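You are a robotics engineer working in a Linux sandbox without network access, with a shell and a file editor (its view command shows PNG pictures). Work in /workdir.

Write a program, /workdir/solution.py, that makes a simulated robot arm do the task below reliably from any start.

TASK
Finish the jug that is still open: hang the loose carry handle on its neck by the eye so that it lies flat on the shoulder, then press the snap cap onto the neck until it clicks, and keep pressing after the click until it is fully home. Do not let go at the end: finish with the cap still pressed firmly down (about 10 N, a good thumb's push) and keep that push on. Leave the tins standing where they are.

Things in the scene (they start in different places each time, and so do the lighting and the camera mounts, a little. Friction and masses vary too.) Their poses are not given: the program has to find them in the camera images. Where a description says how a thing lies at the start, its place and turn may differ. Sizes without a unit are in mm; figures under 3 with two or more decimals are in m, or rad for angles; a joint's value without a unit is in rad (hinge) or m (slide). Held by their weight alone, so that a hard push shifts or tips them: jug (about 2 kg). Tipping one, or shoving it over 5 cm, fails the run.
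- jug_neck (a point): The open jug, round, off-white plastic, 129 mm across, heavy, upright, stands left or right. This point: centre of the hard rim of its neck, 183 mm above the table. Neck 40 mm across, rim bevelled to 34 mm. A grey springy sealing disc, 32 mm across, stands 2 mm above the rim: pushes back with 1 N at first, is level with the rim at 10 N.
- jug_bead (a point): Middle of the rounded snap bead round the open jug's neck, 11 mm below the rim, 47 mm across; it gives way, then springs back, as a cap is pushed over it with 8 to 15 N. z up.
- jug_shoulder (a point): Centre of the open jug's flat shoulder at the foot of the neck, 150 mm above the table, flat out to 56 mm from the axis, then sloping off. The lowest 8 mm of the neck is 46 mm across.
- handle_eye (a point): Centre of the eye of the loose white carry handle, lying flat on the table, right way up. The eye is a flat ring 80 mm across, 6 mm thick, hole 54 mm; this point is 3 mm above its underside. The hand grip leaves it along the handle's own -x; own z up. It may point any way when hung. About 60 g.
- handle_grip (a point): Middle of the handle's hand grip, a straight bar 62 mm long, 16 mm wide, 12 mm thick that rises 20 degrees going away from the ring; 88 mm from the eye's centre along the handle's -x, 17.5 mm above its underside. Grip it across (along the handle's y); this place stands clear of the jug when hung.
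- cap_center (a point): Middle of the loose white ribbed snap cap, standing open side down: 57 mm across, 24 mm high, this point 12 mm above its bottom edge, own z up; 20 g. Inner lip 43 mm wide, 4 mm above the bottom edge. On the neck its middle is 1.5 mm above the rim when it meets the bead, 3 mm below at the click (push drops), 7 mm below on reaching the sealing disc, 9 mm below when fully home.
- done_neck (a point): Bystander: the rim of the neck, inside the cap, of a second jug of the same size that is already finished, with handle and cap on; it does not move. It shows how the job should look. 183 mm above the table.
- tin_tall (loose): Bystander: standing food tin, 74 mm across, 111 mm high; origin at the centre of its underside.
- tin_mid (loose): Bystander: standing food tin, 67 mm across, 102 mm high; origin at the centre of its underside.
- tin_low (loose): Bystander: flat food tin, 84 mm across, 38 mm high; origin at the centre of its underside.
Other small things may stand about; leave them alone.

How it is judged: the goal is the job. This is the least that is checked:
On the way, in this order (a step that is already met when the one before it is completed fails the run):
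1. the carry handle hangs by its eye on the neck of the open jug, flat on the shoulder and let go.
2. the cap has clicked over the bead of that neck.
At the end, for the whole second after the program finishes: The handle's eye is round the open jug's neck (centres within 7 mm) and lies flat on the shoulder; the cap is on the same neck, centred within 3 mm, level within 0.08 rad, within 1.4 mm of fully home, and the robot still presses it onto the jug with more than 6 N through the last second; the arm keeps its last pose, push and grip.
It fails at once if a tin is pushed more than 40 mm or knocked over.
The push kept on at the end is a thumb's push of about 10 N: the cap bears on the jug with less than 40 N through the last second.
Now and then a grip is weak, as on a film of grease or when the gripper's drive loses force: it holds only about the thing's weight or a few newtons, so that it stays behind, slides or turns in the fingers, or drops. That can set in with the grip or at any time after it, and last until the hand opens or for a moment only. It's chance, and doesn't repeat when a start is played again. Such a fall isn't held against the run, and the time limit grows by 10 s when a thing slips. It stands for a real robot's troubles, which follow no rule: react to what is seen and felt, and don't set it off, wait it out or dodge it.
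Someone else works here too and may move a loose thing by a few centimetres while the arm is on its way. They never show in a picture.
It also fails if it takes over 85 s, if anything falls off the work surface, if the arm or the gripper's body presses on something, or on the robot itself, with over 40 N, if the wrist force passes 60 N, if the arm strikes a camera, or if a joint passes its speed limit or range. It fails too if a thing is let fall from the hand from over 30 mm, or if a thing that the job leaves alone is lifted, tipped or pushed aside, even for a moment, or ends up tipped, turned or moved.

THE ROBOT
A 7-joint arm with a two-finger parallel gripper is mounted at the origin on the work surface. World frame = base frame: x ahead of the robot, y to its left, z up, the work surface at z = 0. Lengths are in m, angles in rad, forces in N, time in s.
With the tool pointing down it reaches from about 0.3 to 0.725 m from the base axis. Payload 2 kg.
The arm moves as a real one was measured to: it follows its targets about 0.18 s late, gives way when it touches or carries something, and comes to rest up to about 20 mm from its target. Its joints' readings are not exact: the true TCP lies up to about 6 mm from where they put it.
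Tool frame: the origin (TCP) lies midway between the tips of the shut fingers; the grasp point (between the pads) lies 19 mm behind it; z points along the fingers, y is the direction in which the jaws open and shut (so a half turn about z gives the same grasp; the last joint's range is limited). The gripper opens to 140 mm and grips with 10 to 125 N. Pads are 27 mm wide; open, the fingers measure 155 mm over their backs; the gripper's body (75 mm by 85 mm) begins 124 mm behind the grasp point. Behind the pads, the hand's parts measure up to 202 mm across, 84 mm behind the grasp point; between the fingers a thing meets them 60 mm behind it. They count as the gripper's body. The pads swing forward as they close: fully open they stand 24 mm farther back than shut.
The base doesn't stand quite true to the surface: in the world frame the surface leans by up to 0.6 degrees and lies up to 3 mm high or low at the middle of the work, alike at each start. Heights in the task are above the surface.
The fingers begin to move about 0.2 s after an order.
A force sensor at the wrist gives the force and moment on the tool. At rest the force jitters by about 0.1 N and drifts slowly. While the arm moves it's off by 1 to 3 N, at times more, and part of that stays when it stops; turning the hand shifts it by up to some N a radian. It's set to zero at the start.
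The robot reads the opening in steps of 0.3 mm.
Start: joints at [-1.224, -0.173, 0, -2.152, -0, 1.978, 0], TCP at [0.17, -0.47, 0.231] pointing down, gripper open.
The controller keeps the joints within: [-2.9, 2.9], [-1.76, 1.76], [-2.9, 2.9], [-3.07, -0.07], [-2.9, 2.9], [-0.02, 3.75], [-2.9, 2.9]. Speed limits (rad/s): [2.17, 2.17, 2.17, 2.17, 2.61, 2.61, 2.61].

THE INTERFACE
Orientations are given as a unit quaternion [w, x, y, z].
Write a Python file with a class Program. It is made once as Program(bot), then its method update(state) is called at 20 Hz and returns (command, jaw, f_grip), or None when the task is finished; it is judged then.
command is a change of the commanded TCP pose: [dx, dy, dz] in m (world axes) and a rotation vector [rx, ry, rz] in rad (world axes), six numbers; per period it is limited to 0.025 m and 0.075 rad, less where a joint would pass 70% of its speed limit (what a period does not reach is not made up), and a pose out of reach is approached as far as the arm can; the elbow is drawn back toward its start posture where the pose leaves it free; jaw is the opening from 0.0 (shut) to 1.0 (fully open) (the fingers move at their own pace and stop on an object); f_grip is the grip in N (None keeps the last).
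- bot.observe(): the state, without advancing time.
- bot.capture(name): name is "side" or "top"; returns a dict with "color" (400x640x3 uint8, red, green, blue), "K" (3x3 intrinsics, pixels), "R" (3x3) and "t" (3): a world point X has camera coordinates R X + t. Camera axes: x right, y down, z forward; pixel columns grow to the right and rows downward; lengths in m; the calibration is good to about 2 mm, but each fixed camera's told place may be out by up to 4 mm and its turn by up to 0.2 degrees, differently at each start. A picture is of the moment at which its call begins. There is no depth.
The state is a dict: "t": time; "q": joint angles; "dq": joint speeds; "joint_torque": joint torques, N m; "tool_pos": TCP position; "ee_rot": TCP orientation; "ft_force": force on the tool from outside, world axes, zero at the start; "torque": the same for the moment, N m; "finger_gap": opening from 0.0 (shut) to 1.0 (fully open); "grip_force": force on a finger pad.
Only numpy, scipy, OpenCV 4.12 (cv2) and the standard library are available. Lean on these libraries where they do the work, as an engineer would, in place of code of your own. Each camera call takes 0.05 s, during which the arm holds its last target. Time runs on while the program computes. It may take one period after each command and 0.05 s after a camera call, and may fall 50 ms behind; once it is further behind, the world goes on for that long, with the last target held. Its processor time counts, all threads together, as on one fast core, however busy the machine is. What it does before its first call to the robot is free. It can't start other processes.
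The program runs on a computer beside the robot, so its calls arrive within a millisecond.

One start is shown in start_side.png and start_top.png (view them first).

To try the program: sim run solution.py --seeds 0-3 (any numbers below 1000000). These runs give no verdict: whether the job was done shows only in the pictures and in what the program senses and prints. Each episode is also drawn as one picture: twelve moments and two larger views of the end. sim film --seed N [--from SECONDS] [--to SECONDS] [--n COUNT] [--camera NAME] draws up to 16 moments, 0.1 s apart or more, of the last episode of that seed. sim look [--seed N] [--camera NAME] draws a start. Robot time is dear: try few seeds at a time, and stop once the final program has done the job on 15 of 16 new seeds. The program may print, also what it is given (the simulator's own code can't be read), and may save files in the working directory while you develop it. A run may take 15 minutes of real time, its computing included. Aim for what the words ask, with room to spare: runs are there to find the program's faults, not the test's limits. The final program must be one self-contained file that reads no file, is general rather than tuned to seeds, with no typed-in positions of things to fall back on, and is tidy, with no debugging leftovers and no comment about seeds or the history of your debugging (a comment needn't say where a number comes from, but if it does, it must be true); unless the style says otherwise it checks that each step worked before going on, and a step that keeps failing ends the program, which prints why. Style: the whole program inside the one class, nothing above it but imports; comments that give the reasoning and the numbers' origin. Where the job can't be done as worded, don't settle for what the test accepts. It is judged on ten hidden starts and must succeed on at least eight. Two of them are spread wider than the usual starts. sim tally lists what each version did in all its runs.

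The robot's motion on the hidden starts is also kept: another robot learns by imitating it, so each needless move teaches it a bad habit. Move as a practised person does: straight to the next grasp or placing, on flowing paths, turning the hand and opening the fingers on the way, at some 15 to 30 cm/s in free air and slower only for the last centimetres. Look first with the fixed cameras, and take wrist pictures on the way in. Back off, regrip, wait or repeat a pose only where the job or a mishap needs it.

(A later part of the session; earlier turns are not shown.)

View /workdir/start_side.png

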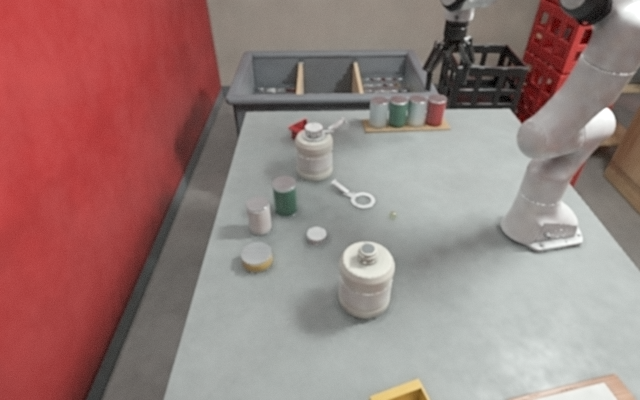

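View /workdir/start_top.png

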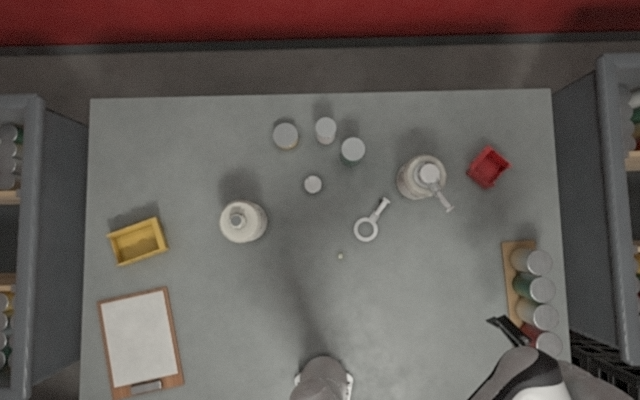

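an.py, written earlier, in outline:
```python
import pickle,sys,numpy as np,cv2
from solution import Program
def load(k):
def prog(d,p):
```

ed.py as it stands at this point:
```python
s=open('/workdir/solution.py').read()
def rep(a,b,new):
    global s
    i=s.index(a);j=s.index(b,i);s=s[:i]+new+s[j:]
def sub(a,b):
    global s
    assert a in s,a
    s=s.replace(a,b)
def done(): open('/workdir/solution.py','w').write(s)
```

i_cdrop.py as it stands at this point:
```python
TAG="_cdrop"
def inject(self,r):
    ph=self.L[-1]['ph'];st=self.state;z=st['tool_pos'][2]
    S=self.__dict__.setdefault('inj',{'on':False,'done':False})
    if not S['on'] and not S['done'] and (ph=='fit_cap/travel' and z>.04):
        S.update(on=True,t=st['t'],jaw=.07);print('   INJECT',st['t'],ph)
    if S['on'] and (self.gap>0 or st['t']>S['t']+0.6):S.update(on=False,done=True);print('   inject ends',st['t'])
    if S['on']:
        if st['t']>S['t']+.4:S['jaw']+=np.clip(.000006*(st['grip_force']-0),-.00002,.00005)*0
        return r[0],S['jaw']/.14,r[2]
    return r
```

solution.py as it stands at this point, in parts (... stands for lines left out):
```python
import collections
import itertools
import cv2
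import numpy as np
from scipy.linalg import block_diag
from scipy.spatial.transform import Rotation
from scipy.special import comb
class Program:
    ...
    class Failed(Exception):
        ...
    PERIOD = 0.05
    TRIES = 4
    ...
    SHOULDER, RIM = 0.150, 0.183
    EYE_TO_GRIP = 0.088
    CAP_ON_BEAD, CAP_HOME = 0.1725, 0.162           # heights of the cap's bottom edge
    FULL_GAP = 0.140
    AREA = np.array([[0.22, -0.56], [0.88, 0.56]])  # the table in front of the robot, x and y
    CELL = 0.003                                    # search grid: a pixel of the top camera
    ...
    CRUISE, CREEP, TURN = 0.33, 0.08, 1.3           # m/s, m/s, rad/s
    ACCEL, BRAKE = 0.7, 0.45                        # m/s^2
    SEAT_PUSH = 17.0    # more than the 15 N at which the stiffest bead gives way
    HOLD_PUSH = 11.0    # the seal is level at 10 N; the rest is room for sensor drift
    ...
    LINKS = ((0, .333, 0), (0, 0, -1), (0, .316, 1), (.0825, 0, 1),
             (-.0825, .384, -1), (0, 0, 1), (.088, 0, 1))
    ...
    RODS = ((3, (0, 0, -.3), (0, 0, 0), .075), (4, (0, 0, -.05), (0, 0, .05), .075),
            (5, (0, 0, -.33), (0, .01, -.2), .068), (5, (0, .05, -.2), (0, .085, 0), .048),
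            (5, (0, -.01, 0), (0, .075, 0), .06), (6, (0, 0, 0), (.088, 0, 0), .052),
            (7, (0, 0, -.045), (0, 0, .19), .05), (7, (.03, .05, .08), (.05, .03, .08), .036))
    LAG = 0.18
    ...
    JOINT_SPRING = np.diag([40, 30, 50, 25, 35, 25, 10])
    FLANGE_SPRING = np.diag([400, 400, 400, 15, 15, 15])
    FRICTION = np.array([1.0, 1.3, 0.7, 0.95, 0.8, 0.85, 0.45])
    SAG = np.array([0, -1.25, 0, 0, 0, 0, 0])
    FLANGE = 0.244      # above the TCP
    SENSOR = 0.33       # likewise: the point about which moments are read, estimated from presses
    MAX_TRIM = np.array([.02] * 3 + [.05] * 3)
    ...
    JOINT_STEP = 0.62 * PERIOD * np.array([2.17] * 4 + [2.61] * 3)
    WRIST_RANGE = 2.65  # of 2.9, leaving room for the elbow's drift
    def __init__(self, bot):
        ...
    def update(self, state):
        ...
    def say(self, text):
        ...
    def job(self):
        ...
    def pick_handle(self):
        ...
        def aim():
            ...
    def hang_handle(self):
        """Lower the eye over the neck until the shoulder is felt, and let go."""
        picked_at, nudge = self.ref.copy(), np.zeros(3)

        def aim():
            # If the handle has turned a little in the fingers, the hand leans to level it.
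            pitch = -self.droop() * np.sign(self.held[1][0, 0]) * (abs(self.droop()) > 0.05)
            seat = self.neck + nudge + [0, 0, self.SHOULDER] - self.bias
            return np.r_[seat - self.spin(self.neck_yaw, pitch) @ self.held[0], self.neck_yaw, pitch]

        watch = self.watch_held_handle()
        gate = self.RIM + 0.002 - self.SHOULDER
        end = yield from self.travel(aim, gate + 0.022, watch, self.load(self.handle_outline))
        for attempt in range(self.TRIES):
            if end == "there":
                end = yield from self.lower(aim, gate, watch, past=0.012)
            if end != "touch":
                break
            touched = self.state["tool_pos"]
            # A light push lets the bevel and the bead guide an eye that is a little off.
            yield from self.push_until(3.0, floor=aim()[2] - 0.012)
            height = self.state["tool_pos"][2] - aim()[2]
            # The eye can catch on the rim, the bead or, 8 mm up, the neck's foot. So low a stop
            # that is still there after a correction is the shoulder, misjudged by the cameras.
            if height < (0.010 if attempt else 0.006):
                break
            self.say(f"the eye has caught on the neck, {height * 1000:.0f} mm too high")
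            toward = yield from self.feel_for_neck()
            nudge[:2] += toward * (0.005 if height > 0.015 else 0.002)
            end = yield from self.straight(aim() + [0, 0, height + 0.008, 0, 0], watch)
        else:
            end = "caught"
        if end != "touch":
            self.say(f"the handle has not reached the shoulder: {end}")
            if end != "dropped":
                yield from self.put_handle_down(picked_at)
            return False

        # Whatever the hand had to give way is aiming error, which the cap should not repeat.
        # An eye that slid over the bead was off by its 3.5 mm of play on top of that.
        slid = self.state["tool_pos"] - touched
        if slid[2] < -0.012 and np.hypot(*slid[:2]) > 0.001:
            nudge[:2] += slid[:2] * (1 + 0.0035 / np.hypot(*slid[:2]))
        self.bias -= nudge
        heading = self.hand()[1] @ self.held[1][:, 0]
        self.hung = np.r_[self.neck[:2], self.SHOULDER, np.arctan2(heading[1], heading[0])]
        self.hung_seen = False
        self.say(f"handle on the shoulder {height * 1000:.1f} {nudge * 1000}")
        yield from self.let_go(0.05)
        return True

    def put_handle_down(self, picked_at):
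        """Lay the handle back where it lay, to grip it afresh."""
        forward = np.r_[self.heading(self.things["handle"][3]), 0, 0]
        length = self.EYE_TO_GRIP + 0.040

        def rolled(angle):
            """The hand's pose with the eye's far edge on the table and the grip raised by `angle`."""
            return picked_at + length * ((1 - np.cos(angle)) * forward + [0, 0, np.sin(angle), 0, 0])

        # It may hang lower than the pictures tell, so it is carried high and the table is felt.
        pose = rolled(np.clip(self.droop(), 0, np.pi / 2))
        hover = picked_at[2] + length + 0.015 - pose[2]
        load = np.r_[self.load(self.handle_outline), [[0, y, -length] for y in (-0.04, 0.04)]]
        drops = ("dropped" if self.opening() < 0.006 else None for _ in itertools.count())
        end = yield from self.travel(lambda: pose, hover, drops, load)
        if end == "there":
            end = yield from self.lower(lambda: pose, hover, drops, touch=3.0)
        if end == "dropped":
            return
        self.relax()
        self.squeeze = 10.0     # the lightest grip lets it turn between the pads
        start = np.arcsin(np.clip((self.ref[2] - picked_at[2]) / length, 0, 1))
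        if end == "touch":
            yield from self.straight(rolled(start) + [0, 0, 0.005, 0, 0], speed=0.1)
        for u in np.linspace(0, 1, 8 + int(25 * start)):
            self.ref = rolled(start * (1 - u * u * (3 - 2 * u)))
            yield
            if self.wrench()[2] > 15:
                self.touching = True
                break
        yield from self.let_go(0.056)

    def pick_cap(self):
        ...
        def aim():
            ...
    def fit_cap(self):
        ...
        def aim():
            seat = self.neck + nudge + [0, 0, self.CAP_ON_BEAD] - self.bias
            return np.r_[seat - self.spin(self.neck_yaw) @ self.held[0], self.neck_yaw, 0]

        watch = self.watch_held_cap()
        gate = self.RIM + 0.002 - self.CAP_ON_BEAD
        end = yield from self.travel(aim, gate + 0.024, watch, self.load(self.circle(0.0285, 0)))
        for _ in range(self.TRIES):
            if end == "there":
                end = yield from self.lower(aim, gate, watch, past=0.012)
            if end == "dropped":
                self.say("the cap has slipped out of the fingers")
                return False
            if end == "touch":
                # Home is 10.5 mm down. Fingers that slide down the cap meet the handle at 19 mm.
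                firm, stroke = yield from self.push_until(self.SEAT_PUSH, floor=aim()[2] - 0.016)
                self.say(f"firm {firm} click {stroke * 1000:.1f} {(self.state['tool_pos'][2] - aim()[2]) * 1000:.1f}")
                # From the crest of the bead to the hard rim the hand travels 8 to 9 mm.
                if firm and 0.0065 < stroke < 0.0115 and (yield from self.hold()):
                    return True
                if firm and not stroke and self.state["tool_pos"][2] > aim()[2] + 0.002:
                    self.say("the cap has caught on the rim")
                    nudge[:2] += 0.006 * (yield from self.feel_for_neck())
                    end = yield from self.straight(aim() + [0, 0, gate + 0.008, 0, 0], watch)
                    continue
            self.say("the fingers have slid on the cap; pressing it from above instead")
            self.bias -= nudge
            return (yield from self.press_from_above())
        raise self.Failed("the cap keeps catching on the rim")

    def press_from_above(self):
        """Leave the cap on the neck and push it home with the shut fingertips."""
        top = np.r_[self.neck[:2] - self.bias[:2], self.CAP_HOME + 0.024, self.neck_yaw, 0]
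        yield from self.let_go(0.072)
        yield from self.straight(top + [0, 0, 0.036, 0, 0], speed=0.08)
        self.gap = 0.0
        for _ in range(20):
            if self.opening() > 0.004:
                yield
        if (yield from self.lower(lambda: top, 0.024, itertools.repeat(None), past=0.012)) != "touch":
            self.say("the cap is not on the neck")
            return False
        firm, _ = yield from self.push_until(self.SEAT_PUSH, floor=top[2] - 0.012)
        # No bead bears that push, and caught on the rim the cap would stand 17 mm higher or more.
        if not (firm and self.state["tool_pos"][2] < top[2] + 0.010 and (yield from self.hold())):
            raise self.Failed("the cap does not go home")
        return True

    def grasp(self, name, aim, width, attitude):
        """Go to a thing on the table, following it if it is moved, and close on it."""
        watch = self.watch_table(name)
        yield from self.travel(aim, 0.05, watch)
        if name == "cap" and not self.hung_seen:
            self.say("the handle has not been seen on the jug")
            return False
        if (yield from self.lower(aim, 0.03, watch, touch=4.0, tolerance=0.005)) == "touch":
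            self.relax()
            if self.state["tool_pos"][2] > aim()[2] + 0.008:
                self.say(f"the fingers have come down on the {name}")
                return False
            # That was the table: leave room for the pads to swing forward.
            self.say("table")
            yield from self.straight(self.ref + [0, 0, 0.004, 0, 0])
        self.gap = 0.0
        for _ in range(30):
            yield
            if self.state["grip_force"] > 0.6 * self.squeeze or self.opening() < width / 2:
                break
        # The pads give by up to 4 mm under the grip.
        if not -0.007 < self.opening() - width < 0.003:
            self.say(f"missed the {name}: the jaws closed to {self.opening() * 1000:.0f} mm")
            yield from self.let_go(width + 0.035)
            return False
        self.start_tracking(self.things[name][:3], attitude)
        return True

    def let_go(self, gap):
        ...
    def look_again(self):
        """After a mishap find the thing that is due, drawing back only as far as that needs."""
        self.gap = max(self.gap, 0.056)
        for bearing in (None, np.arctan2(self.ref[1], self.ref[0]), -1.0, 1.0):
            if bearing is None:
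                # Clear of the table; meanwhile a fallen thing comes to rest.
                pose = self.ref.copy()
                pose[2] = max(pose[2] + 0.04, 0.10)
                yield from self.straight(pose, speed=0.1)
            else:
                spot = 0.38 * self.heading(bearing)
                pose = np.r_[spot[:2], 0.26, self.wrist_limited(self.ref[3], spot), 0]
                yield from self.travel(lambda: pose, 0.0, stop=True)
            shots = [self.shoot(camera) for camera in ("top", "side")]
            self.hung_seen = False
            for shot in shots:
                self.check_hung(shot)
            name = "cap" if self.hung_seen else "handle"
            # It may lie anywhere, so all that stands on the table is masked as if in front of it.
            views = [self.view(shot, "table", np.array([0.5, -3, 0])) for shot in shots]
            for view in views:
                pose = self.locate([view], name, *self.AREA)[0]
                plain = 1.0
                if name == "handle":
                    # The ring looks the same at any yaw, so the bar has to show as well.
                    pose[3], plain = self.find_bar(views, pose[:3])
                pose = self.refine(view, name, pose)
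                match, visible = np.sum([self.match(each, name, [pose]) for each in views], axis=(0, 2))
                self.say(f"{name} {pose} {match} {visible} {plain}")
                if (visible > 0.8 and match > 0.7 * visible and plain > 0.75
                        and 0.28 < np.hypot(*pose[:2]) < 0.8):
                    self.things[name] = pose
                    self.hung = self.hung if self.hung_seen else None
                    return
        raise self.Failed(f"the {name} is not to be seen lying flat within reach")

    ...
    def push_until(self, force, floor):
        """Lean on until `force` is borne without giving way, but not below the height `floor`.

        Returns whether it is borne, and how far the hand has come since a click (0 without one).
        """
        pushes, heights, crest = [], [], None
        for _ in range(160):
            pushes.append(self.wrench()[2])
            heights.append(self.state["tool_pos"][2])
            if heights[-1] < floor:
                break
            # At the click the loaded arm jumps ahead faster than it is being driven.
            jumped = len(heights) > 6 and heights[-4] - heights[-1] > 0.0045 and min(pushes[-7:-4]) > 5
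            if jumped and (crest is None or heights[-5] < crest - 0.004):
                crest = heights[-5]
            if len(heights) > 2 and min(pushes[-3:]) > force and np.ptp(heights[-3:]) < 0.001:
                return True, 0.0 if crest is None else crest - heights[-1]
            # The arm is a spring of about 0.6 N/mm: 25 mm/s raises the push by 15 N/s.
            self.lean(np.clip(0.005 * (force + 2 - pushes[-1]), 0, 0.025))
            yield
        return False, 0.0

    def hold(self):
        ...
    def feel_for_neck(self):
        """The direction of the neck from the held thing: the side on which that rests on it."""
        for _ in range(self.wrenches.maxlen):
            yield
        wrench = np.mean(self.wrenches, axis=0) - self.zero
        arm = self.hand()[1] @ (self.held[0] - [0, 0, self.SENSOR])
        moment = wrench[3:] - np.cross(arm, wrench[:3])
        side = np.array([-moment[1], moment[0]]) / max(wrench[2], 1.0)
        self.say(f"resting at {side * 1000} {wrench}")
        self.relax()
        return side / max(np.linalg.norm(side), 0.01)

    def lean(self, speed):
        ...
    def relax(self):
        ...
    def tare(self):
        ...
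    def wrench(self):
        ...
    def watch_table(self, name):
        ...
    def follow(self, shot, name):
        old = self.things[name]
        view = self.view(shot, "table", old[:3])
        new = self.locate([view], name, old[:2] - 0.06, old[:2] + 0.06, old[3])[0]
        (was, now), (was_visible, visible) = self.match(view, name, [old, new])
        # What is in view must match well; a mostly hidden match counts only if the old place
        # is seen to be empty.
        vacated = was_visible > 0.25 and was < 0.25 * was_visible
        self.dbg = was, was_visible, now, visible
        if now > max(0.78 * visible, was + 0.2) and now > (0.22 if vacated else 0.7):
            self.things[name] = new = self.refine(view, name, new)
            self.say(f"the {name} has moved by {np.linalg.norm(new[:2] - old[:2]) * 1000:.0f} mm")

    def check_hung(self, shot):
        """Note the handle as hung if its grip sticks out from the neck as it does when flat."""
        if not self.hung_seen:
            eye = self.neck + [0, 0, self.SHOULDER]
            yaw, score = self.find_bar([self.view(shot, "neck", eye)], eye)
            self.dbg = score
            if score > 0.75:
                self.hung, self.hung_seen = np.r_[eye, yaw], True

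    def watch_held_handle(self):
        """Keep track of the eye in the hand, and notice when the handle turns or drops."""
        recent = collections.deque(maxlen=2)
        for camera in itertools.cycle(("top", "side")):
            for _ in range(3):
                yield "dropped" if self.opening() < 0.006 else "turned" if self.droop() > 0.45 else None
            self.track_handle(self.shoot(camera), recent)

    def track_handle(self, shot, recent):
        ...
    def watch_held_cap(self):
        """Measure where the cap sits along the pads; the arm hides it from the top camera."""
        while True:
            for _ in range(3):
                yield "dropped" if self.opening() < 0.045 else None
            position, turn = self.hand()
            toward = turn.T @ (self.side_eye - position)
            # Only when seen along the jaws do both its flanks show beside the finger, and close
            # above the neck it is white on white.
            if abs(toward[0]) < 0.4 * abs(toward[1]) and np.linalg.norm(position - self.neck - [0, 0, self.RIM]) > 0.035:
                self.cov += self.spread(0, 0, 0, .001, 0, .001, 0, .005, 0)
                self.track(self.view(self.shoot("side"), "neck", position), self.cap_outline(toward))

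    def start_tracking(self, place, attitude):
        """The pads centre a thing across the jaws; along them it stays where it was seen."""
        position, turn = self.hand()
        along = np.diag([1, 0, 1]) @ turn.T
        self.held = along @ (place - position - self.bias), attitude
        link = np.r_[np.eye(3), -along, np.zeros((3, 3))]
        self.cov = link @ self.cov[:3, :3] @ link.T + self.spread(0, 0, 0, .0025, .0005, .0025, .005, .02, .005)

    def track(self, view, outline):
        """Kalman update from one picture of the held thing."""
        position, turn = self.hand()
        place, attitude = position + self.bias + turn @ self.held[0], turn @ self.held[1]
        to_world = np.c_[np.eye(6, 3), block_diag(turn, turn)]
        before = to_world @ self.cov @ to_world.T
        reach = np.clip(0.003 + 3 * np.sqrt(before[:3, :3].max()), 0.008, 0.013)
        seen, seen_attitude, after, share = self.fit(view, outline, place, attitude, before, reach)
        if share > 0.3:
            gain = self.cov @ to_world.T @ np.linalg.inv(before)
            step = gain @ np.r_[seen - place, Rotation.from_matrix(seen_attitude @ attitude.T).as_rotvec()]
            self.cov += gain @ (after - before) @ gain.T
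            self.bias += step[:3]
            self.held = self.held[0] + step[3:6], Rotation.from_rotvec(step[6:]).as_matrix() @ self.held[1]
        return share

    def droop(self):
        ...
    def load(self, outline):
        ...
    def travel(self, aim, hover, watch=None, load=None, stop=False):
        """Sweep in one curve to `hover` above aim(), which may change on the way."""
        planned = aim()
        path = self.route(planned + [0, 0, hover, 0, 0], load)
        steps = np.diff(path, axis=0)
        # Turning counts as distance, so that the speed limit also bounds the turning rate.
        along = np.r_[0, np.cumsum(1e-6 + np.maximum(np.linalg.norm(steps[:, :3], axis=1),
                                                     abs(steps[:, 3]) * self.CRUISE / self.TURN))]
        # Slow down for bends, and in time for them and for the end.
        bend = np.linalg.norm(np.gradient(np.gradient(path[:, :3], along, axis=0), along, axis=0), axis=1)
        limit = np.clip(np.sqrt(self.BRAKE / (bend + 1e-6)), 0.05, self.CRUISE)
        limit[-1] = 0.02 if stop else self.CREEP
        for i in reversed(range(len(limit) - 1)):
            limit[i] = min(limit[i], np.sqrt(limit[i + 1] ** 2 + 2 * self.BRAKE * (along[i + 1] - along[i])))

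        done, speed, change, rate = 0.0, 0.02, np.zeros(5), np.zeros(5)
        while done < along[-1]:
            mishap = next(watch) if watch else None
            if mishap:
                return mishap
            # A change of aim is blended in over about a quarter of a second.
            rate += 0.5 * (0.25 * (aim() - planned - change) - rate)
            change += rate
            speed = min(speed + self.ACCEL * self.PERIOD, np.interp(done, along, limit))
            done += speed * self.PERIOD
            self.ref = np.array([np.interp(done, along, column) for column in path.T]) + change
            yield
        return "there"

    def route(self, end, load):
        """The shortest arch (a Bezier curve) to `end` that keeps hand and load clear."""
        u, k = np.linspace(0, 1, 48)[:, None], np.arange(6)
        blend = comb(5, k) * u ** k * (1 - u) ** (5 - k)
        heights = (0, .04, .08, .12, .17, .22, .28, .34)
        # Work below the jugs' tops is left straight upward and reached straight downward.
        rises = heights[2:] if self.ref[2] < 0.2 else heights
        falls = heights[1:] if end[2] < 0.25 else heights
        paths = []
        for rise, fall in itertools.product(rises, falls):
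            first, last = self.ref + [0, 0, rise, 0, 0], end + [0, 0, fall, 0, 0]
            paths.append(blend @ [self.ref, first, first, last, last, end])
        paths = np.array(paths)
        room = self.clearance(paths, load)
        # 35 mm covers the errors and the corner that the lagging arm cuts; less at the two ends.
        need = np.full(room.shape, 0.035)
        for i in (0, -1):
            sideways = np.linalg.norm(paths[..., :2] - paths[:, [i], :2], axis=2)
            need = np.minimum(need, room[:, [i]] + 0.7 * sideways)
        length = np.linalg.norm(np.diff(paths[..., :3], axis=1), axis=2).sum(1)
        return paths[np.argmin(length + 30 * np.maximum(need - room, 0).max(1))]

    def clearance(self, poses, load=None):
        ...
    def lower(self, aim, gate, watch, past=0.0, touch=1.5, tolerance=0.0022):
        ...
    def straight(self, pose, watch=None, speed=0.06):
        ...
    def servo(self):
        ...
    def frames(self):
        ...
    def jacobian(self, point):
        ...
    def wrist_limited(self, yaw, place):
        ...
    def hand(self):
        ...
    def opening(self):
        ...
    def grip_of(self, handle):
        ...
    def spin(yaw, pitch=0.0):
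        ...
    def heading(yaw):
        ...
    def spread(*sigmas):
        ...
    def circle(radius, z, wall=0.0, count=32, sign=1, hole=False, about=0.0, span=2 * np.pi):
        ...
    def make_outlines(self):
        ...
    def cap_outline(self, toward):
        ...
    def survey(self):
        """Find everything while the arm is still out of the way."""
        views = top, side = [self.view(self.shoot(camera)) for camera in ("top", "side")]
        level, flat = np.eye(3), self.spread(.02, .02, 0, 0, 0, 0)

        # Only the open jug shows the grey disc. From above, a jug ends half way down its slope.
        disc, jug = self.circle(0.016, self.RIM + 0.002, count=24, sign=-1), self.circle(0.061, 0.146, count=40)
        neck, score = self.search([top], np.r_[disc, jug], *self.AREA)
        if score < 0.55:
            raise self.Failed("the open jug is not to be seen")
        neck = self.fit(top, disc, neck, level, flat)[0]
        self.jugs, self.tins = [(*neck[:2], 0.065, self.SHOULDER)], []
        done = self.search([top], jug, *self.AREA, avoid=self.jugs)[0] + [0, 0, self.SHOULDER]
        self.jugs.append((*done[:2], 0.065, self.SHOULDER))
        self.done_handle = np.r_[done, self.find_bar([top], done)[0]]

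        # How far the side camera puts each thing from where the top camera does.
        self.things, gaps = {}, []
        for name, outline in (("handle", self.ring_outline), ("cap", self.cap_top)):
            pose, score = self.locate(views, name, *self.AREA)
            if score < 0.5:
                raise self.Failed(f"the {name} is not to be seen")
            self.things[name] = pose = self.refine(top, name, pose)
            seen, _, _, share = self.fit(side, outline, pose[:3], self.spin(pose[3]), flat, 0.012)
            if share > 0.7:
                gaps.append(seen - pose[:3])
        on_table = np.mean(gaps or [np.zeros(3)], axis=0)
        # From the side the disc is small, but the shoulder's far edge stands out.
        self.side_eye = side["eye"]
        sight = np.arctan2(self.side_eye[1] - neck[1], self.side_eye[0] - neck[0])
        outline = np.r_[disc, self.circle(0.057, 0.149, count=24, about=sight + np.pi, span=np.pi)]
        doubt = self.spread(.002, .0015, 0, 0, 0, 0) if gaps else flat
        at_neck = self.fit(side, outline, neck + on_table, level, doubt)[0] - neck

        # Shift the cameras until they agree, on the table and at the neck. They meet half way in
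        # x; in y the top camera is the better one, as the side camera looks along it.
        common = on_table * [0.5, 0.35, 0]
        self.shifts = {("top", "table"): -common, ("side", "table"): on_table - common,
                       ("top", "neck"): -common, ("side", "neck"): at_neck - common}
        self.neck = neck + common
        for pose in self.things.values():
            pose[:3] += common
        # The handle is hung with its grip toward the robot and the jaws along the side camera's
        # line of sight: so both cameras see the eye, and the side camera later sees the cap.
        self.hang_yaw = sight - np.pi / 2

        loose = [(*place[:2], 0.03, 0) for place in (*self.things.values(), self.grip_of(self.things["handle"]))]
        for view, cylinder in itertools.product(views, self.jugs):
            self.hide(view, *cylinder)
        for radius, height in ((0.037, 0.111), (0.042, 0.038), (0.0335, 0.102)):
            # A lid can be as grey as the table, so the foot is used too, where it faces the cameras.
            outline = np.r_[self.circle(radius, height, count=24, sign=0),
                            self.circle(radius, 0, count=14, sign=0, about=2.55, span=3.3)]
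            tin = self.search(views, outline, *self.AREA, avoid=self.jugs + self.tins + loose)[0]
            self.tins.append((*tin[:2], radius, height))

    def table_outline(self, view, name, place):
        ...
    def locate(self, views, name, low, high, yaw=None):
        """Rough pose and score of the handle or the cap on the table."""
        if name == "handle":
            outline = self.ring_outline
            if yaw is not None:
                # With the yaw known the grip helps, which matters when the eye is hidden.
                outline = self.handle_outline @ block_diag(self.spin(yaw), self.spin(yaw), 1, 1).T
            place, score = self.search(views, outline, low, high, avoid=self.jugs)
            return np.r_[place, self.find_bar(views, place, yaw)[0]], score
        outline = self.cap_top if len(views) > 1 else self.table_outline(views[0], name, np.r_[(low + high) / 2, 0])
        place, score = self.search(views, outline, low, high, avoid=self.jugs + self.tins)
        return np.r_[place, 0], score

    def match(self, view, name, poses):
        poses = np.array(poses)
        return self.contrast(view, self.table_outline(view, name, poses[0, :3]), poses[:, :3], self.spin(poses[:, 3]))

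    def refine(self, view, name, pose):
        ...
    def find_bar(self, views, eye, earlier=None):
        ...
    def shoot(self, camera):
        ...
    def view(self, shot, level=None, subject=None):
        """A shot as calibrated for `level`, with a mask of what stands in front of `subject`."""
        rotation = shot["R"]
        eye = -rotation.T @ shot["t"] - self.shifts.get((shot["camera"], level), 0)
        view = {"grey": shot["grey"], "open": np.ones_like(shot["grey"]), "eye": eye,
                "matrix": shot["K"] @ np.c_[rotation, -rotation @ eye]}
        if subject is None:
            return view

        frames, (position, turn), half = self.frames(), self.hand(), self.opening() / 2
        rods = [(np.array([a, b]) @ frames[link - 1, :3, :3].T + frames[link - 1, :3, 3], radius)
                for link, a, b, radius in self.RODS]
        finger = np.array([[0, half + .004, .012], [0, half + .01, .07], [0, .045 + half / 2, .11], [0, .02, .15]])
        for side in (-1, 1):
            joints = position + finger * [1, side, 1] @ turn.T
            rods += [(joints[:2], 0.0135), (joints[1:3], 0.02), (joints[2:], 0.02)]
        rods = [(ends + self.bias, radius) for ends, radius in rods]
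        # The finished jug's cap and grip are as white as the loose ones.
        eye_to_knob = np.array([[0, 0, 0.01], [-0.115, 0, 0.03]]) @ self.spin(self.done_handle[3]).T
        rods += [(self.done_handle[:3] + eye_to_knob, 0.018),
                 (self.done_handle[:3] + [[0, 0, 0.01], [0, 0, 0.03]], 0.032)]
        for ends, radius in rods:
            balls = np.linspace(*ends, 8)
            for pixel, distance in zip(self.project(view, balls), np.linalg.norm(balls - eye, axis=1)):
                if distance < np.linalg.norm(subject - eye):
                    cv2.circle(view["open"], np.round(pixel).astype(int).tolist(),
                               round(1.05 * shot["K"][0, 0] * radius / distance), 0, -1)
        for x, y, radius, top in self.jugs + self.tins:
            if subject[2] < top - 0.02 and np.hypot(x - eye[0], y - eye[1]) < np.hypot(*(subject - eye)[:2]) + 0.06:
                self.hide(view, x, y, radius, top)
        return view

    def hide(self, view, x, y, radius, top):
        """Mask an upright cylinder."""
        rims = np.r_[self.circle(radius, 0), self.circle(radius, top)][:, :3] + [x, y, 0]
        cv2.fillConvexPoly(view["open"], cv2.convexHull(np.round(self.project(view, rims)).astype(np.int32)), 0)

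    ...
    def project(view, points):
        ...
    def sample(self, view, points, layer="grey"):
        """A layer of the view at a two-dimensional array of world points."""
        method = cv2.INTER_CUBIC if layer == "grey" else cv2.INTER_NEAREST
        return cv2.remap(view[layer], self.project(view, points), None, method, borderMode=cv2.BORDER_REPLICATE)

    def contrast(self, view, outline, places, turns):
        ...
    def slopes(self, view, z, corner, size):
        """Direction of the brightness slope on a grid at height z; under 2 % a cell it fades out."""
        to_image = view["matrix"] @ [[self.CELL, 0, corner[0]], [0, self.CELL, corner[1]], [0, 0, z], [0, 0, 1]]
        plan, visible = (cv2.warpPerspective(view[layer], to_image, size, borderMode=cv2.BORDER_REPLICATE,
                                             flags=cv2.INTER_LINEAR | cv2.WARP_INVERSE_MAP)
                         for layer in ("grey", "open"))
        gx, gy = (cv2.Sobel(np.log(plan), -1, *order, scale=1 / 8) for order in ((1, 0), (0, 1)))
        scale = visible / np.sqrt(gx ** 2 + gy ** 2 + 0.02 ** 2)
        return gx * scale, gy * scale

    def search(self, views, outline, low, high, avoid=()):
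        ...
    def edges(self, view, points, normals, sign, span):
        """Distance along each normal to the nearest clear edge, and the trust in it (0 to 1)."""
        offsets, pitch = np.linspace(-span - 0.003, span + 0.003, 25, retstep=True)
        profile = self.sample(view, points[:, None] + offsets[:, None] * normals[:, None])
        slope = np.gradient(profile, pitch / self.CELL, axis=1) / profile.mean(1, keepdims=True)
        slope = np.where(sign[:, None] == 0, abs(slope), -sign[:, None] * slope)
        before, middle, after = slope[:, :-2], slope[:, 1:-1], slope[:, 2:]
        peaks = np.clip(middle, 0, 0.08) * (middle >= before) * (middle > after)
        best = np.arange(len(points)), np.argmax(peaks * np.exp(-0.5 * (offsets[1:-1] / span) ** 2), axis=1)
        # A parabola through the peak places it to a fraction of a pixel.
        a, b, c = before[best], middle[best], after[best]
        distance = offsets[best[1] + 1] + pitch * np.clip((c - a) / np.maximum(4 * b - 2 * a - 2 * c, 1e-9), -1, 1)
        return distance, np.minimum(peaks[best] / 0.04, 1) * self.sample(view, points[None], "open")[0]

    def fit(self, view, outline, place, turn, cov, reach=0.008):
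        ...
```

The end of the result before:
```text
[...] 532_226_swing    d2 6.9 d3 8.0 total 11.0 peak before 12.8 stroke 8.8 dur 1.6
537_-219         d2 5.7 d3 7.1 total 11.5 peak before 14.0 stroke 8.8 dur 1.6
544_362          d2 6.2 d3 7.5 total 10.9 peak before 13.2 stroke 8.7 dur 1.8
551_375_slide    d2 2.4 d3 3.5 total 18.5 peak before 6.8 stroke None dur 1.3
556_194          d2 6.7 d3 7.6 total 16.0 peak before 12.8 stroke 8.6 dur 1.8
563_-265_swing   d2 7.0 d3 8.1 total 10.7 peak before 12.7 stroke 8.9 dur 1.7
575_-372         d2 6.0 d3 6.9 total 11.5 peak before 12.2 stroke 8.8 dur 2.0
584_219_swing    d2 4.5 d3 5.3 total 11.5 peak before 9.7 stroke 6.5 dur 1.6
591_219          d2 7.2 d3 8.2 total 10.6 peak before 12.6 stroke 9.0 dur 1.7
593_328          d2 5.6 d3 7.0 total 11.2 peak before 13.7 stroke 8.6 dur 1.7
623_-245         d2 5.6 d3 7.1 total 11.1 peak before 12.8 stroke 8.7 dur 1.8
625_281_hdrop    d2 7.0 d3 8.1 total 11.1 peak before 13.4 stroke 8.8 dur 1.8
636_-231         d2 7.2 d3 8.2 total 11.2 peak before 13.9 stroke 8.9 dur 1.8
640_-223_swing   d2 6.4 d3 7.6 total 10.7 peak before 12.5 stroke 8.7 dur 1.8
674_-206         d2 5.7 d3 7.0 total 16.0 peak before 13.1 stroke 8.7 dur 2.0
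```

```bash
cd /workdir && python3 - <<'E'
import glob
from an import *
for f in sorted(glob.glob('data/r_*.pkl')):
    d=pickle.load(open(f,'rb'));L=[l for l in d['L'] if l['ph']=='fit_cap/push_until']
    if not L:continue
    t=np.array([l['st']['t'] for l in L]);k=np.nonzero(np.diff(t)>.3)[0];L=L[k[-1]+1:] if len(k) else L
    z=np.array([l['st']['tool_pos'][2] for l in L])*1000;W=np.array([np.r_[l['st']['ft_force'],l['st']['torque']]-l['zero'] for l in L])
    def off(l,w):
        P=prog(d,(0,l['st'],0));turn=P.hand()[1];arm=turn@(d['held'][0]+[0,0,.02]-[0,0,P.SENSOR]);m=w[3:]-np.cross(arm,w[:3]);return turn[:2,:2].T@np.array([-m[1],m[0]])/w[2]*1000
    j=np.argmax(z[:-2]-z[2:]-10*(np.arange(len(z)-2)<5))
    weak=min(l['st']['grip_force'] for l in d['L'] if l['ph']=='fit_cap/travel')
    hz=lambda F:z[np.argmax(W[:,2]>F)]-z[-1]
    print(f[7:-4].ljust(16),'weak %2.0f'%weak,'h@3,6,9: %.1f %.1f %.1f'%(hz(3),hz(6),hz(9)),'off bead',off(L[j-3],W[j-4:j-1].mean(0)),'off end',off(L[-1],W[-3:].mean(0)),'held',d['held'][0]*1000,'F',W[-1,:3])
E
```

```text
Traceback (most recent call last):
  File "<stdin>", line 13, in <module>
  File "<stdin>", line 9, in off
  File "/workdir/an.py", line 13, in prog
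    P=Program(B());P.shifts=d.get('shifts');P.jugs=d.get('jugs');P.tins=d.get('tins');P.neck=d['neck'];P.done_handle=d['done_handle'];return P
                                                                                                                     ~^^^^^^^^^^^^^^^
KeyError: 'done_handle'
```

```bash
cd /workdir && sed -i "s/d\['done_handle'\]/d.get('done_handle')/" an.py && cat > tilt.py <<'E'
import glob
from an import *
for f in sorted(glob.glob('data/r_*.pkl')):
    d=pickle.load(open(f,'rb'));L=[l for l in d['L'] if l['ph']=='fit_cap/push_until']
    if not L:continue
    t=np.array([l['st']['t'] for l in L]);k=np.nonzero(np.diff(t)>.3)[0];L=L[k[-1]+1:] if len(k) else L
    z=np.array([l['st']['tool_pos'][2] for l in L])*1000;W=np.array([np.r_[l['st']['ft_force'],l['st']['torque']]-l['zero'] for l in L])
    def off(l,w):
        P=prog(d,(0,l['st'],0));turn=P.hand()[1];arm=turn@(d['held'][0]+[0,0,.02]-[0,0,P.SENSOR]);m=w[3:]-np.cross(arm,w[:3]);s=turn[:2,:2].T@np.array([-m[1],m[0]])/w[2]*1000;return s*np.sign(turn[0,0])
    j=np.argmax(z[:-2]-z[2:]-10*(np.arange(len(z)-2)<5))
    weak=min(l['st']['grip_force'] for l in d['L'] if l['ph']=='fit_cap/travel')
    hz=lambda F:z[np.argmax(W[:,2]>F)]-z[-1]
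    print(f[7:-4].ljust(16),'weak %2.0f'%weak,'h@3,6,9: %.1f %.1f %.1f'%(hz(3),hz(6),hz(9)),'off bead',off(L[j-3],W[j-4:j-1].mean(0)),'off end',off(L[-1],W[-3:].mean(0)),'held',d['held'][0]*1000,'F',W[-1,:3])
E
python3 tilt.py
```

```text
412_416          weak 61 h@3,6,9: 10.6 10.2 9.7 off bead [-13.  -11.2] off end [-10.5 -14.3] held [-1.   4.9 -6.4] F [-2.4 -2.2 17.4]
434_-332         weak 61 h@3,6,9: 10.8 10.3 9.8 off bead [-5.1 10.8] off end [-4.5 10.1] held [-0.1 -4.3 -4.6] F [-3.5  2.5 17.1]
449_-265         weak 61 h@3,6,9: 10.6 10.2 9.9 off bead [-10.7  11.1] off end [-13.3   4.6] held [-0.5 -0.  -3.5] F [-3.6  1.9 17.5]
461_361          weak 61 h@3,6,9: 10.6 10.1 9.7 off bead [ -7.9 -11.4] off end [-13.8 -14.2] held [-1.9 -2.1 -4.8] F [-2.8 -1.5 17.5]
477_-213_cdrop   weak  0 h@3,6,9: 10.8 10.2 9.8 off bead [-29.8  19.5] off end [-22.2  15.4] held [ 1.4 -0.  -2.4] F [-3.3  1.7 17.4]
481_-360         weak  3 h@3,6,9: 15.6 14.5 14.3 off bead [-23.5   6.5] off end [3.5 9.8] held [-2.2 -0.1 -2.9] F [-3.9  2.2 17.5]
483_364          weak 61 h@3,6,9: 10.8 10.3 9.9 off bead [-3.9 -7.7] off end [-8.  -9.2] held [-1.8 -1.2 -5.1] F [-3.3 -1.6 17.2]
487_-291         weak 61 h@3,6,9: 10.5 10.2 9.7 off bead [-9.8 13.7] off end [-10.7  14. ] held [ 1.9 -0.  -2.2] F [-3.2  1.7 17.2]
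524_296          weak 62 h@3,6,9: 10.5 10.2 9.7 off bead [-15.1  -5.2] off end [-12.9 -16.2] held [-1.6  0.  -4.8] F [-2.9 -0.8 17.4]
527_-353         weak 63 h@3,6,9: 11.0 10.3 9.9 off bead [-18.3   9.9] off end [-16.4   3.2] held [-0.7 -0.  -2. ] F [-3.2  1.5 17.4]
527_402          weak 61 h@3,6,9: 10.7 10.4 9.9 off bead [-19.4 -11.8] off end [-15.8  -7.6] held [ 0.6  1.6 -4.5] F [-2.9 -1.4 17.2]
532_226_swing    weak 62 h@3,6,9: 10.6 10.2 9.6 off bead [-20.9 -13.3] off end [-22.1  -3.6] held [ 1.   0.  -4.5] F [-3.3 -0.9 17.3]
537_-219         weak 61 h@3,6,9: 11.2 10.6 10.0 off bead [-13.3   2.9] off end [-13.2  -2.8] held [-0.5  2.9 -1.4] F [-3.5  1.6 17.2]
544_362          weak  2 h@3,6,9: 10.6 10.1 9.7 off bead [-5.1 -9.3] off end [-12.6 -11.7] held [-1.3  3.5 -4.6] F [-2.4 -1.4 17. ]
551_375_slide    weak  4 h@3,6,9: 18.5 16.9 18.5 off bead [-1.1 -9.7] off end [-24.5  -8.1] held [-0.6 -0.  -7.2] F [ 0.3 -0.3  5.9]
556_194          weak 62 h@3,6,9: 16.0 10.4 9.9 off bead [ -9.1 -11.4] off end [-11.4 -16.7] held [-1.4  3.2 -3.1] F [-3.7 -0.8 17.1]
563_-265_swing   weak 61 h@3,6,9: 10.5 10.2 9.8 off bead [-21.5  -2.8] off end [-17.1   4. ] held [ 2.1 -0.  -6.2] F [-3.   1.3 17.2]
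575_-372         weak 61 h@3,6,9: 11.0 10.4 9.9 off bead [-6.1  2.8] off end [-13.5   0.4] held [-1.  12.5  0.3] F [-2.3  1.7 17.3]
584_219_swing    weak  3 h@3,6,9: 9.0 8.0 6.8 off bead [-0.4  2.2] off end [-21.5   2.1] held [ 0.6 -0.  -3.4] F [-3.1 -0.8 17.1]
591_219          weak  5 h@3,6,9: 10.6 10.2 9.9 off bead [-27.1   8.1] off end [-19.9   3.4] held [-1.  -0.1 -3.8] F [-3.2 -0.4 17.3]
593_328          weak 62 h@3,6,9: 10.5 10.2 9.8 off bead [-14.   -3.3] off end [-11.4 -10.2] held [-1.3  0.  -3.5] F [-2.8 -1.  17.6]
623_-245         weak 62 h@3,6,9: 10.7 10.4 9.9 off bead [-21.5   8.6] off end [-18.6  13. ] held [-2.9  0.  -3.8] F [-2.4  0.4 17.5]
625_281_hdrop    weak 61 h@3,6,9: 10.7 10.4 9.9 off bead [-13.3 -14.8] off end [-16.7 -10.9] held [ 1.5 -0.  -4.9] F [-2.5 -0.9 17.5]
636_-231         weak 61 h@3,6,9: 11.2 10.7 10.1 off bead [-12.4  11.7] off end [-12.1  13.4] held [ 2.5 -0.  -5.7] F [-2.9  0.9 17.4]
640_-223_swing   weak  4 h@3,6,9: 10.7 10.2 9.6 off bead [-8.4  8.4] off end [-18.2   5.3] held [ 2.  -0.  -3.2] F [-2.4  1.3 17.4]
674_-206         weak 61 h@3,6,9: 11.5 10.8 10.0 off bead [-13.4   6.9] off end [-15.6   9.7] held [-1.8  0.  -2.3] F [-2.6  0.4 17.4]
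```

```bash
cd /workdir && python3 - <<'E'
from ed import *
sub("heights[-4] - heights[-1] > 0.0045 and min(pushes[-7:-4]) > 5","heights[-3] - heights[-1] > 0.0033 and min(pushes[-7:-4]) > 5")
rep('''                self.say(f"firm {firm} click''','''                    return True
                if firm and not stroke''','''                # From the crest of the bead to the hard rim the hand was measured to travel 8.5 to
                # 9 mm. Less means a cap that sits askew in the fingers, more that they slid.
                if firm and 0.0078 < stroke < 0.0115 and (yield from self.hold()):
''')
sub('"the fingers have slid on the cap; pressing it from above instead"','"the cap has shifted in the fingers; pressing it from above instead"')
sub('''        self.relax()
        self.squeeze = 10.0     # the lightest grip lets it turn between the pads
''','''        self.relax()
''')
sub('''        for u in np.linspace(0, 1, 8 + int(25 * start)):
            self.ref = rolled(start * (1 - u * u * (3 - 2 * u)))
            yield
            if self.wrench()[2] > 15:
                self.touching = True
                break
''','''        # The table now turns it flat between the pads, which takes some 7 N.
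        self.touching = True
        for u in np.linspace(0, 1, 8 + int(25 * start)):
            self.ref = rolled(start * (1 - u * u * (3 - 2 * u)))
            yield
            if self.wrench()[2] > 15:
                break
''')
sub('''        done, speed, change, rate = 0.0, 0.02, np.zeros(5), np.zeros(5)
        while done < along[-1]:
            mishap = next(watch) if watch else None
            if mishap:
                return mishap
            # A change of aim is blended in over about a quarter of a second.
            rate += 0.5 * (0.25 * (aim() - planned - change) - rate)
            change += rate
            speed = min(speed + self.ACCEL * self.PERIOD, np.interp(done, along, limit))
            done += speed * self.PERIOD
            self.ref = np.array([np.interp(done, along, column) for column in path.T]) + change
            yield
        return "there"
''','''        done, speed, change, rate, mishap = 0.0, 0.02, np.zeros(5), np.zeros(5), None
        while done < along[-1] and speed > 0:
            mishap = mishap or (next(watch) if watch else None)
            if mishap:
                speed = max(speed - 2 * self.ACCEL * self.PERIOD, 0)
            else:
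                speed = min(speed + self.ACCEL * self.PERIOD, np.interp(done, along, limit))
                # A change of aim is blended in over about a quarter of a second.
                rate += 0.5 * (0.25 * (aim() - planned - change) - rate)
                change += rate
            done += speed * self.PERIOD
            self.ref = np.array([np.interp(done, along, column) for column in path.T]) + change
            yield
        return mishap or "there"
''')
sub('''which may change on the way."""''','''which may change on the way.

        Returns "there", or the mishap that `watch` reported, for which it brakes to a stop.
        """''')
sub('''        # Work below the jugs' tops is left straight upward and reached straight downward.
        rises = heights[2:] if self.ref[2] < 0.2 else heights
''','''        # Work on the table or at the neck is left straight upward and reached straight downward.
        at_neck = self.ref[2] < 0.2 and np.linalg.norm((self.ref[:3] - self.neck)[:2]) < 0.13
        rises = heights[2:] if self.ref[2] < 0.05 or at_neck else heights
''')
open('v7dbg.py','w').write(__import__('ed').s)
sub('''        self.dbg = was, was_visible, now, visible
''','')
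sub('''            self.dbg = score
''','')
sub('''f"handle on the shoulder {height * 1000:.1f} {nudge * 1000}"''','"handle on the shoulder"')
sub('''            self.say("table")
''','')
sub('''        self.say(f"resting at {side * 1000} {wrench}")
''','')
sub('''                self.say(f"{name} {pose} {match} {visible} {plain}")
''','')
sub('''        return share

''','''
''')
done()
E
awk 'length>110{print FILENAME": "FNR": "length}' solution.py; grep -n "say(" solution.py; python3 -m pyflakes solution.py 2>&1 | head
```

```text
solution.py: 508: 121
solution.py: 518: 112
solution.py: 773: 112
solution.py: 813: 113
solution.py: 838: 116
solution.py: 844: 118
solution.py: 883: 115
solution.py: 899: 116
solution.py: 906: 112
solution.py: 916: 112
solution.py: 929: 112
solution.py: 970: 115
99:            self.say(f"stopped: {why}")
103:    def say(self, text):
170:            self.say(f"the eye has caught on the neck, {height * 1000:.0f} mm too high")
177:            self.say(f"the handle has not reached the shoulder: {end}")
191:        self.say("handle on the shoulder")
255:                self.say("the cap has slipped out of the fingers")
265:                    self.say("the cap has caught on the rim")
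269:            self.say("the cap has shifted in the fingers; pressing it from above instead")
284:            self.say("the cap is not on the neck")
297:            self.say("the handle has not been seen on the jug")
302:                self.say(f"the fingers have come down on the {name}")
313:            self.say(f"missed the {name}: the jaws closed to {self.opening() * 1000:.0f} mm")
396:                self.say(f"cap home and held with {self.wrench()[2]:.1f} N")
455:            self.say(f"the {name} has moved by {np.linalg.norm(new[:2] - old[:2]) * 1000:.0f} mm")
492:            self.say(f"the eye is {np.linalg.norm(places[best] - place) * 1000:.0f} mm from where it was "
```

```bash
cd /workdir && python3 - <<'E'
from ed import *
sub('''                self.say("the cap has slipped out of the fingers")
                return False
''','''                self.say("the cap has slipped out of the fingers")
                # Right above the neck it will have landed on the bead, 10 mm short of home.
                above = np.linalg.norm((self.state["tool_pos"] - aim()[:3])[:2]) < 0.01
                return above and (yield from self.press_from_above(must_give=0.006))
''')
sub('''            self.bias -= nudge
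            return (yield from self.press_from_above())''','''            self.bias -= nudge
            yield from self.let_go(0.072)
            return (yield from self.press_from_above())''')
rep('''    def press_from_above(self):''','''    def grasp(self''','''    def press_from_above(self, must_give=0.0):
        """Push a cap that sits on the neck home with the shut fingertips."""
        top = np.r_[self.neck[:2] - self.bias[:2], self.CAP_HOME + 0.024, self.neck_yaw, 0]
        yield from self.straight(top + [0, 0, 0.036, 0, 0], speed=0.08)
        self.gap = 0.0
        for _ in range(20):
            if self.opening() > 0.004:
                yield
        yield from self.lower(lambda: top, 0.024, itertools.repeat(None), past=0.012)
        touched = self.state["tool_pos"][2]
        firm, _ = yield from self.push_until(self.SEAT_PUSH, floor=top[2] - 0.012)
        height = self.state["tool_pos"][2]
        if must_give and touched - height < must_give:
            self.say("the cap has not landed on the neck")
            self.relax()
            return False
        # No bead bears that push, and caught on the rim the cap would stand 17 mm higher or more.
        if not (firm and height < top[2] + 0.010 and (yield from self.hold())):
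            raise self.Failed("the cap does not go home")
        return True

''')
sub('''            if abs(toward[0]) < 0.4 * abs(toward[1]) and np.linalg.norm(position - self.neck - [0, 0, self.RIM]) > 0.035:''',
'''            apart = np.linalg.norm(position - self.neck - [0, 0, self.RIM])
            if abs(toward[0]) < 0.4 * abs(toward[1]) and apart > 0.035:''')
sub('''        self.cov = link @ self.cov[:3, :3] @ link.T + self.spread(0, 0, 0, .0025, .0005, .0025, .005, .02, .005)''',
'''        self.cov = link @ self.cov[:3, :3] @ link.T
        self.cov += self.spread(0, 0, 0, .0025, .0005, .0025, .005, .02, .005)''')
sub('''        disc, jug = self.circle(0.016, self.RIM + 0.002, count=24, sign=-1), self.circle(0.061, 0.146, count=40)''',
'''        disc = self.circle(0.016, self.RIM + 0.002, count=24, sign=-1)
        jug = self.circle(0.061, 0.146, count=40)''')
sub('''        loose = [(*place[:2], 0.03, 0) for place in (*self.things.values(), self.grip_of(self.things["handle"]))]''',
'''        loose = [(*place[:2], 0.03, 0)
                 for place in (*self.things.values(), self.grip_of(self.things["handle"]))]''')
sub('''        outline = self.cap_top if len(views) > 1 else self.table_outline(views[0], name, np.r_[(low + high) / 2, 0])''',
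'''        middle = np.r_[(low + high) / 2, 0]
        outline = self.cap_top if len(views) > 1 else self.table_outline(views[0], name, middle)''')
sub('''        return self.contrast(view, self.table_outline(view, name, poses[0, :3]), poses[:, :3], self.spin(poses[:, 3]))''',
'''        outline = self.table_outline(view, name, poses[0, :3])
        return self.contrast(view, outline, poses[:, :3], self.spin(poses[:, 3]))''')
sub('''        finger = np.array([[0, half + .004, .012], [0, half + .01, .07], [0, .045 + half / 2, .11], [0, .02, .15]])''',
'''        finger = np.array([[0, half + .004, .012], [0, half + .01, .07],
                           [0, .045 + half / 2, .11], [0, .02, .15]])''')
sub('''            if subject[2] < top - 0.02 and np.hypot(x - eye[0], y - eye[1]) < np.hypot(*(subject - eye)[:2]) + 0.06:''',
'''            nearer = np.hypot(x - eye[0], y - eye[1]) < np.hypot(*(subject - eye)[:2]) + 0.06
            if nearer and subject[2] < top - 0.02:''')
sub('''        cv2.fillConvexPoly(view["open"], cv2.convexHull(np.round(self.project(view, rims)).astype(np.int32)), 0)''',
'''        pixels = np.round(self.project(view, rims)).astype(np.int32)
        cv2.fillConvexPoly(view["open"], cv2.convexHull(pixels), 0)''')
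sub('''        return cv2.remap(view[layer], self.project(view, points), None, method, borderMode=cv2.BORDER_REPLICATE)''',
'''        pixels = self.project(view, points)
        return cv2.remap(view[layer], pixels, None, method, borderMode=cv2.BORDER_REPLICATE)''')
sub('''        to_image = view["matrix"] @ [[self.CELL, 0, corner[0]], [0, self.CELL, corner[1]], [0, 0, z], [0, 0, 1]]''',
'''        to_world = [[self.CELL, 0, corner[0]], [0, self.CELL, corner[1]], [0, 0, z], [0, 0, 1]]
        to_image = view["matrix"] @ to_world''')
sub('''        distance = offsets[best[1] + 1] + pitch * np.clip((c - a) / np.maximum(4 * b - 2 * a - 2 * c, 1e-9), -1, 1)''',
'''        fraction = np.clip((c - a) / np.maximum(4 * b - 2 * a - 2 * c, 1e-9), -1, 1)
        distance = offsets[best[1] + 1] + pitch * fraction''')
done()
E
awk 'length>110{print FILENAME": "FNR": "length}' solution.py
python3 - <<'E'
s=open('/workdir/i_cdrop.py').read().replace('_cdrop','_ndrop').replace("ph=='fit_cap/travel' and z>.04","ph=='fit_cap/travel' and z>.15 and np.linalg.norm((st['tool_pos']+self.bias-self.neck)[:2])<.012")
open('/workdir/i_ndrop.py','w').write(s)
E
python3 mkdev.py i_ndrop.py dev_ndrop.py;python3 mkdev.py i_swing.py dev_swing.py; sed -i 's/"turned" if self.droop() > 0.45/"turned" if self.droop() > 0.25/' dev_swing.py
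(sim run dev_ndrop.py --seeds 27 > o1.txt 2>&1 &  sim run dev_swing.py --seeds 28 > o2.txt 2>&1; wait); cat o1.txt o2.txt
```

```text
seed 27: ran (25.73 s, 0.08 s of it while the program computed)
  peaks (forces smoothed over 0.04 s; joint_speed as a share of its limit): {'wrist_N': 30.54, 'joint_speed': 0.49}; upsets: ['handle was moved 32 mm at 1.9 s']
  printed:
      1.9 s  the handle has moved by 32 mm
      9.3 s  handle on the shoulder
       INJECT 17.0833 fit_cap/travel
       WEAK 17.33 0.0 N gap 63.6 z 0.233 fit_cap/travel
       inject ends 17.7333
       weak ends 18.13 48.8 N gap 26.3 z 0.190 fit_cap/push_until
       WEAK 18.33 14.7 N gap 0.7 z 0.203 fit_cap/push_until
     18.6 s  the cap has caught on the rim
     18.8 s  the cap has slipped out of the fingers
       weak ends 18.83 19.2 N gap 0.7 z 0.203 look_again/straight
     24.2 s  stopped: the cap is not to be seen lying flat within reach
    log 506_-387_ndrop
seed 27 drawn, picture: /workdir/pics/film_48_27.png
1 run
seed 28: ran (39.09 s, 0.14 s of it while the program computed)
  peaks (forces smoothed over 0.04 s; joint_speed as a share of its limit): {'wrist_N': 17.76, 'joint_speed': 0.54}
  printed:
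      5.8 s  the eye is 89 mm from where it was in the hand, and droops by 1.05 rad
      6.0 s  the handle has not reached the shoulder: turned
       INJECT 13.8417 hang_handle/travel
       WEAK 14.14 2.6 N gap 16.0 z 0.166 hang_handle/travel
     14.2 s  the eye is 19 mm from where it was in the hand, and droops by 0.20 rad
       inject ends 14.3417
       weak ends 14.59 51.1 N gap 14.0 z 0.209 hang_handle/travel
     14.6 s  the eye is 22 mm from where it was in the hand, and droops by 0.45 rad
     14.9 s  the handle has not reached the shoulder: turned
     26.9 s  handle on the shoulder
     37.7 s  cap home and held with 11.5 N
    log 498_371_swing
seed 28 drawn, picture: /workdir/pics/film_49_28.png
1 run
```

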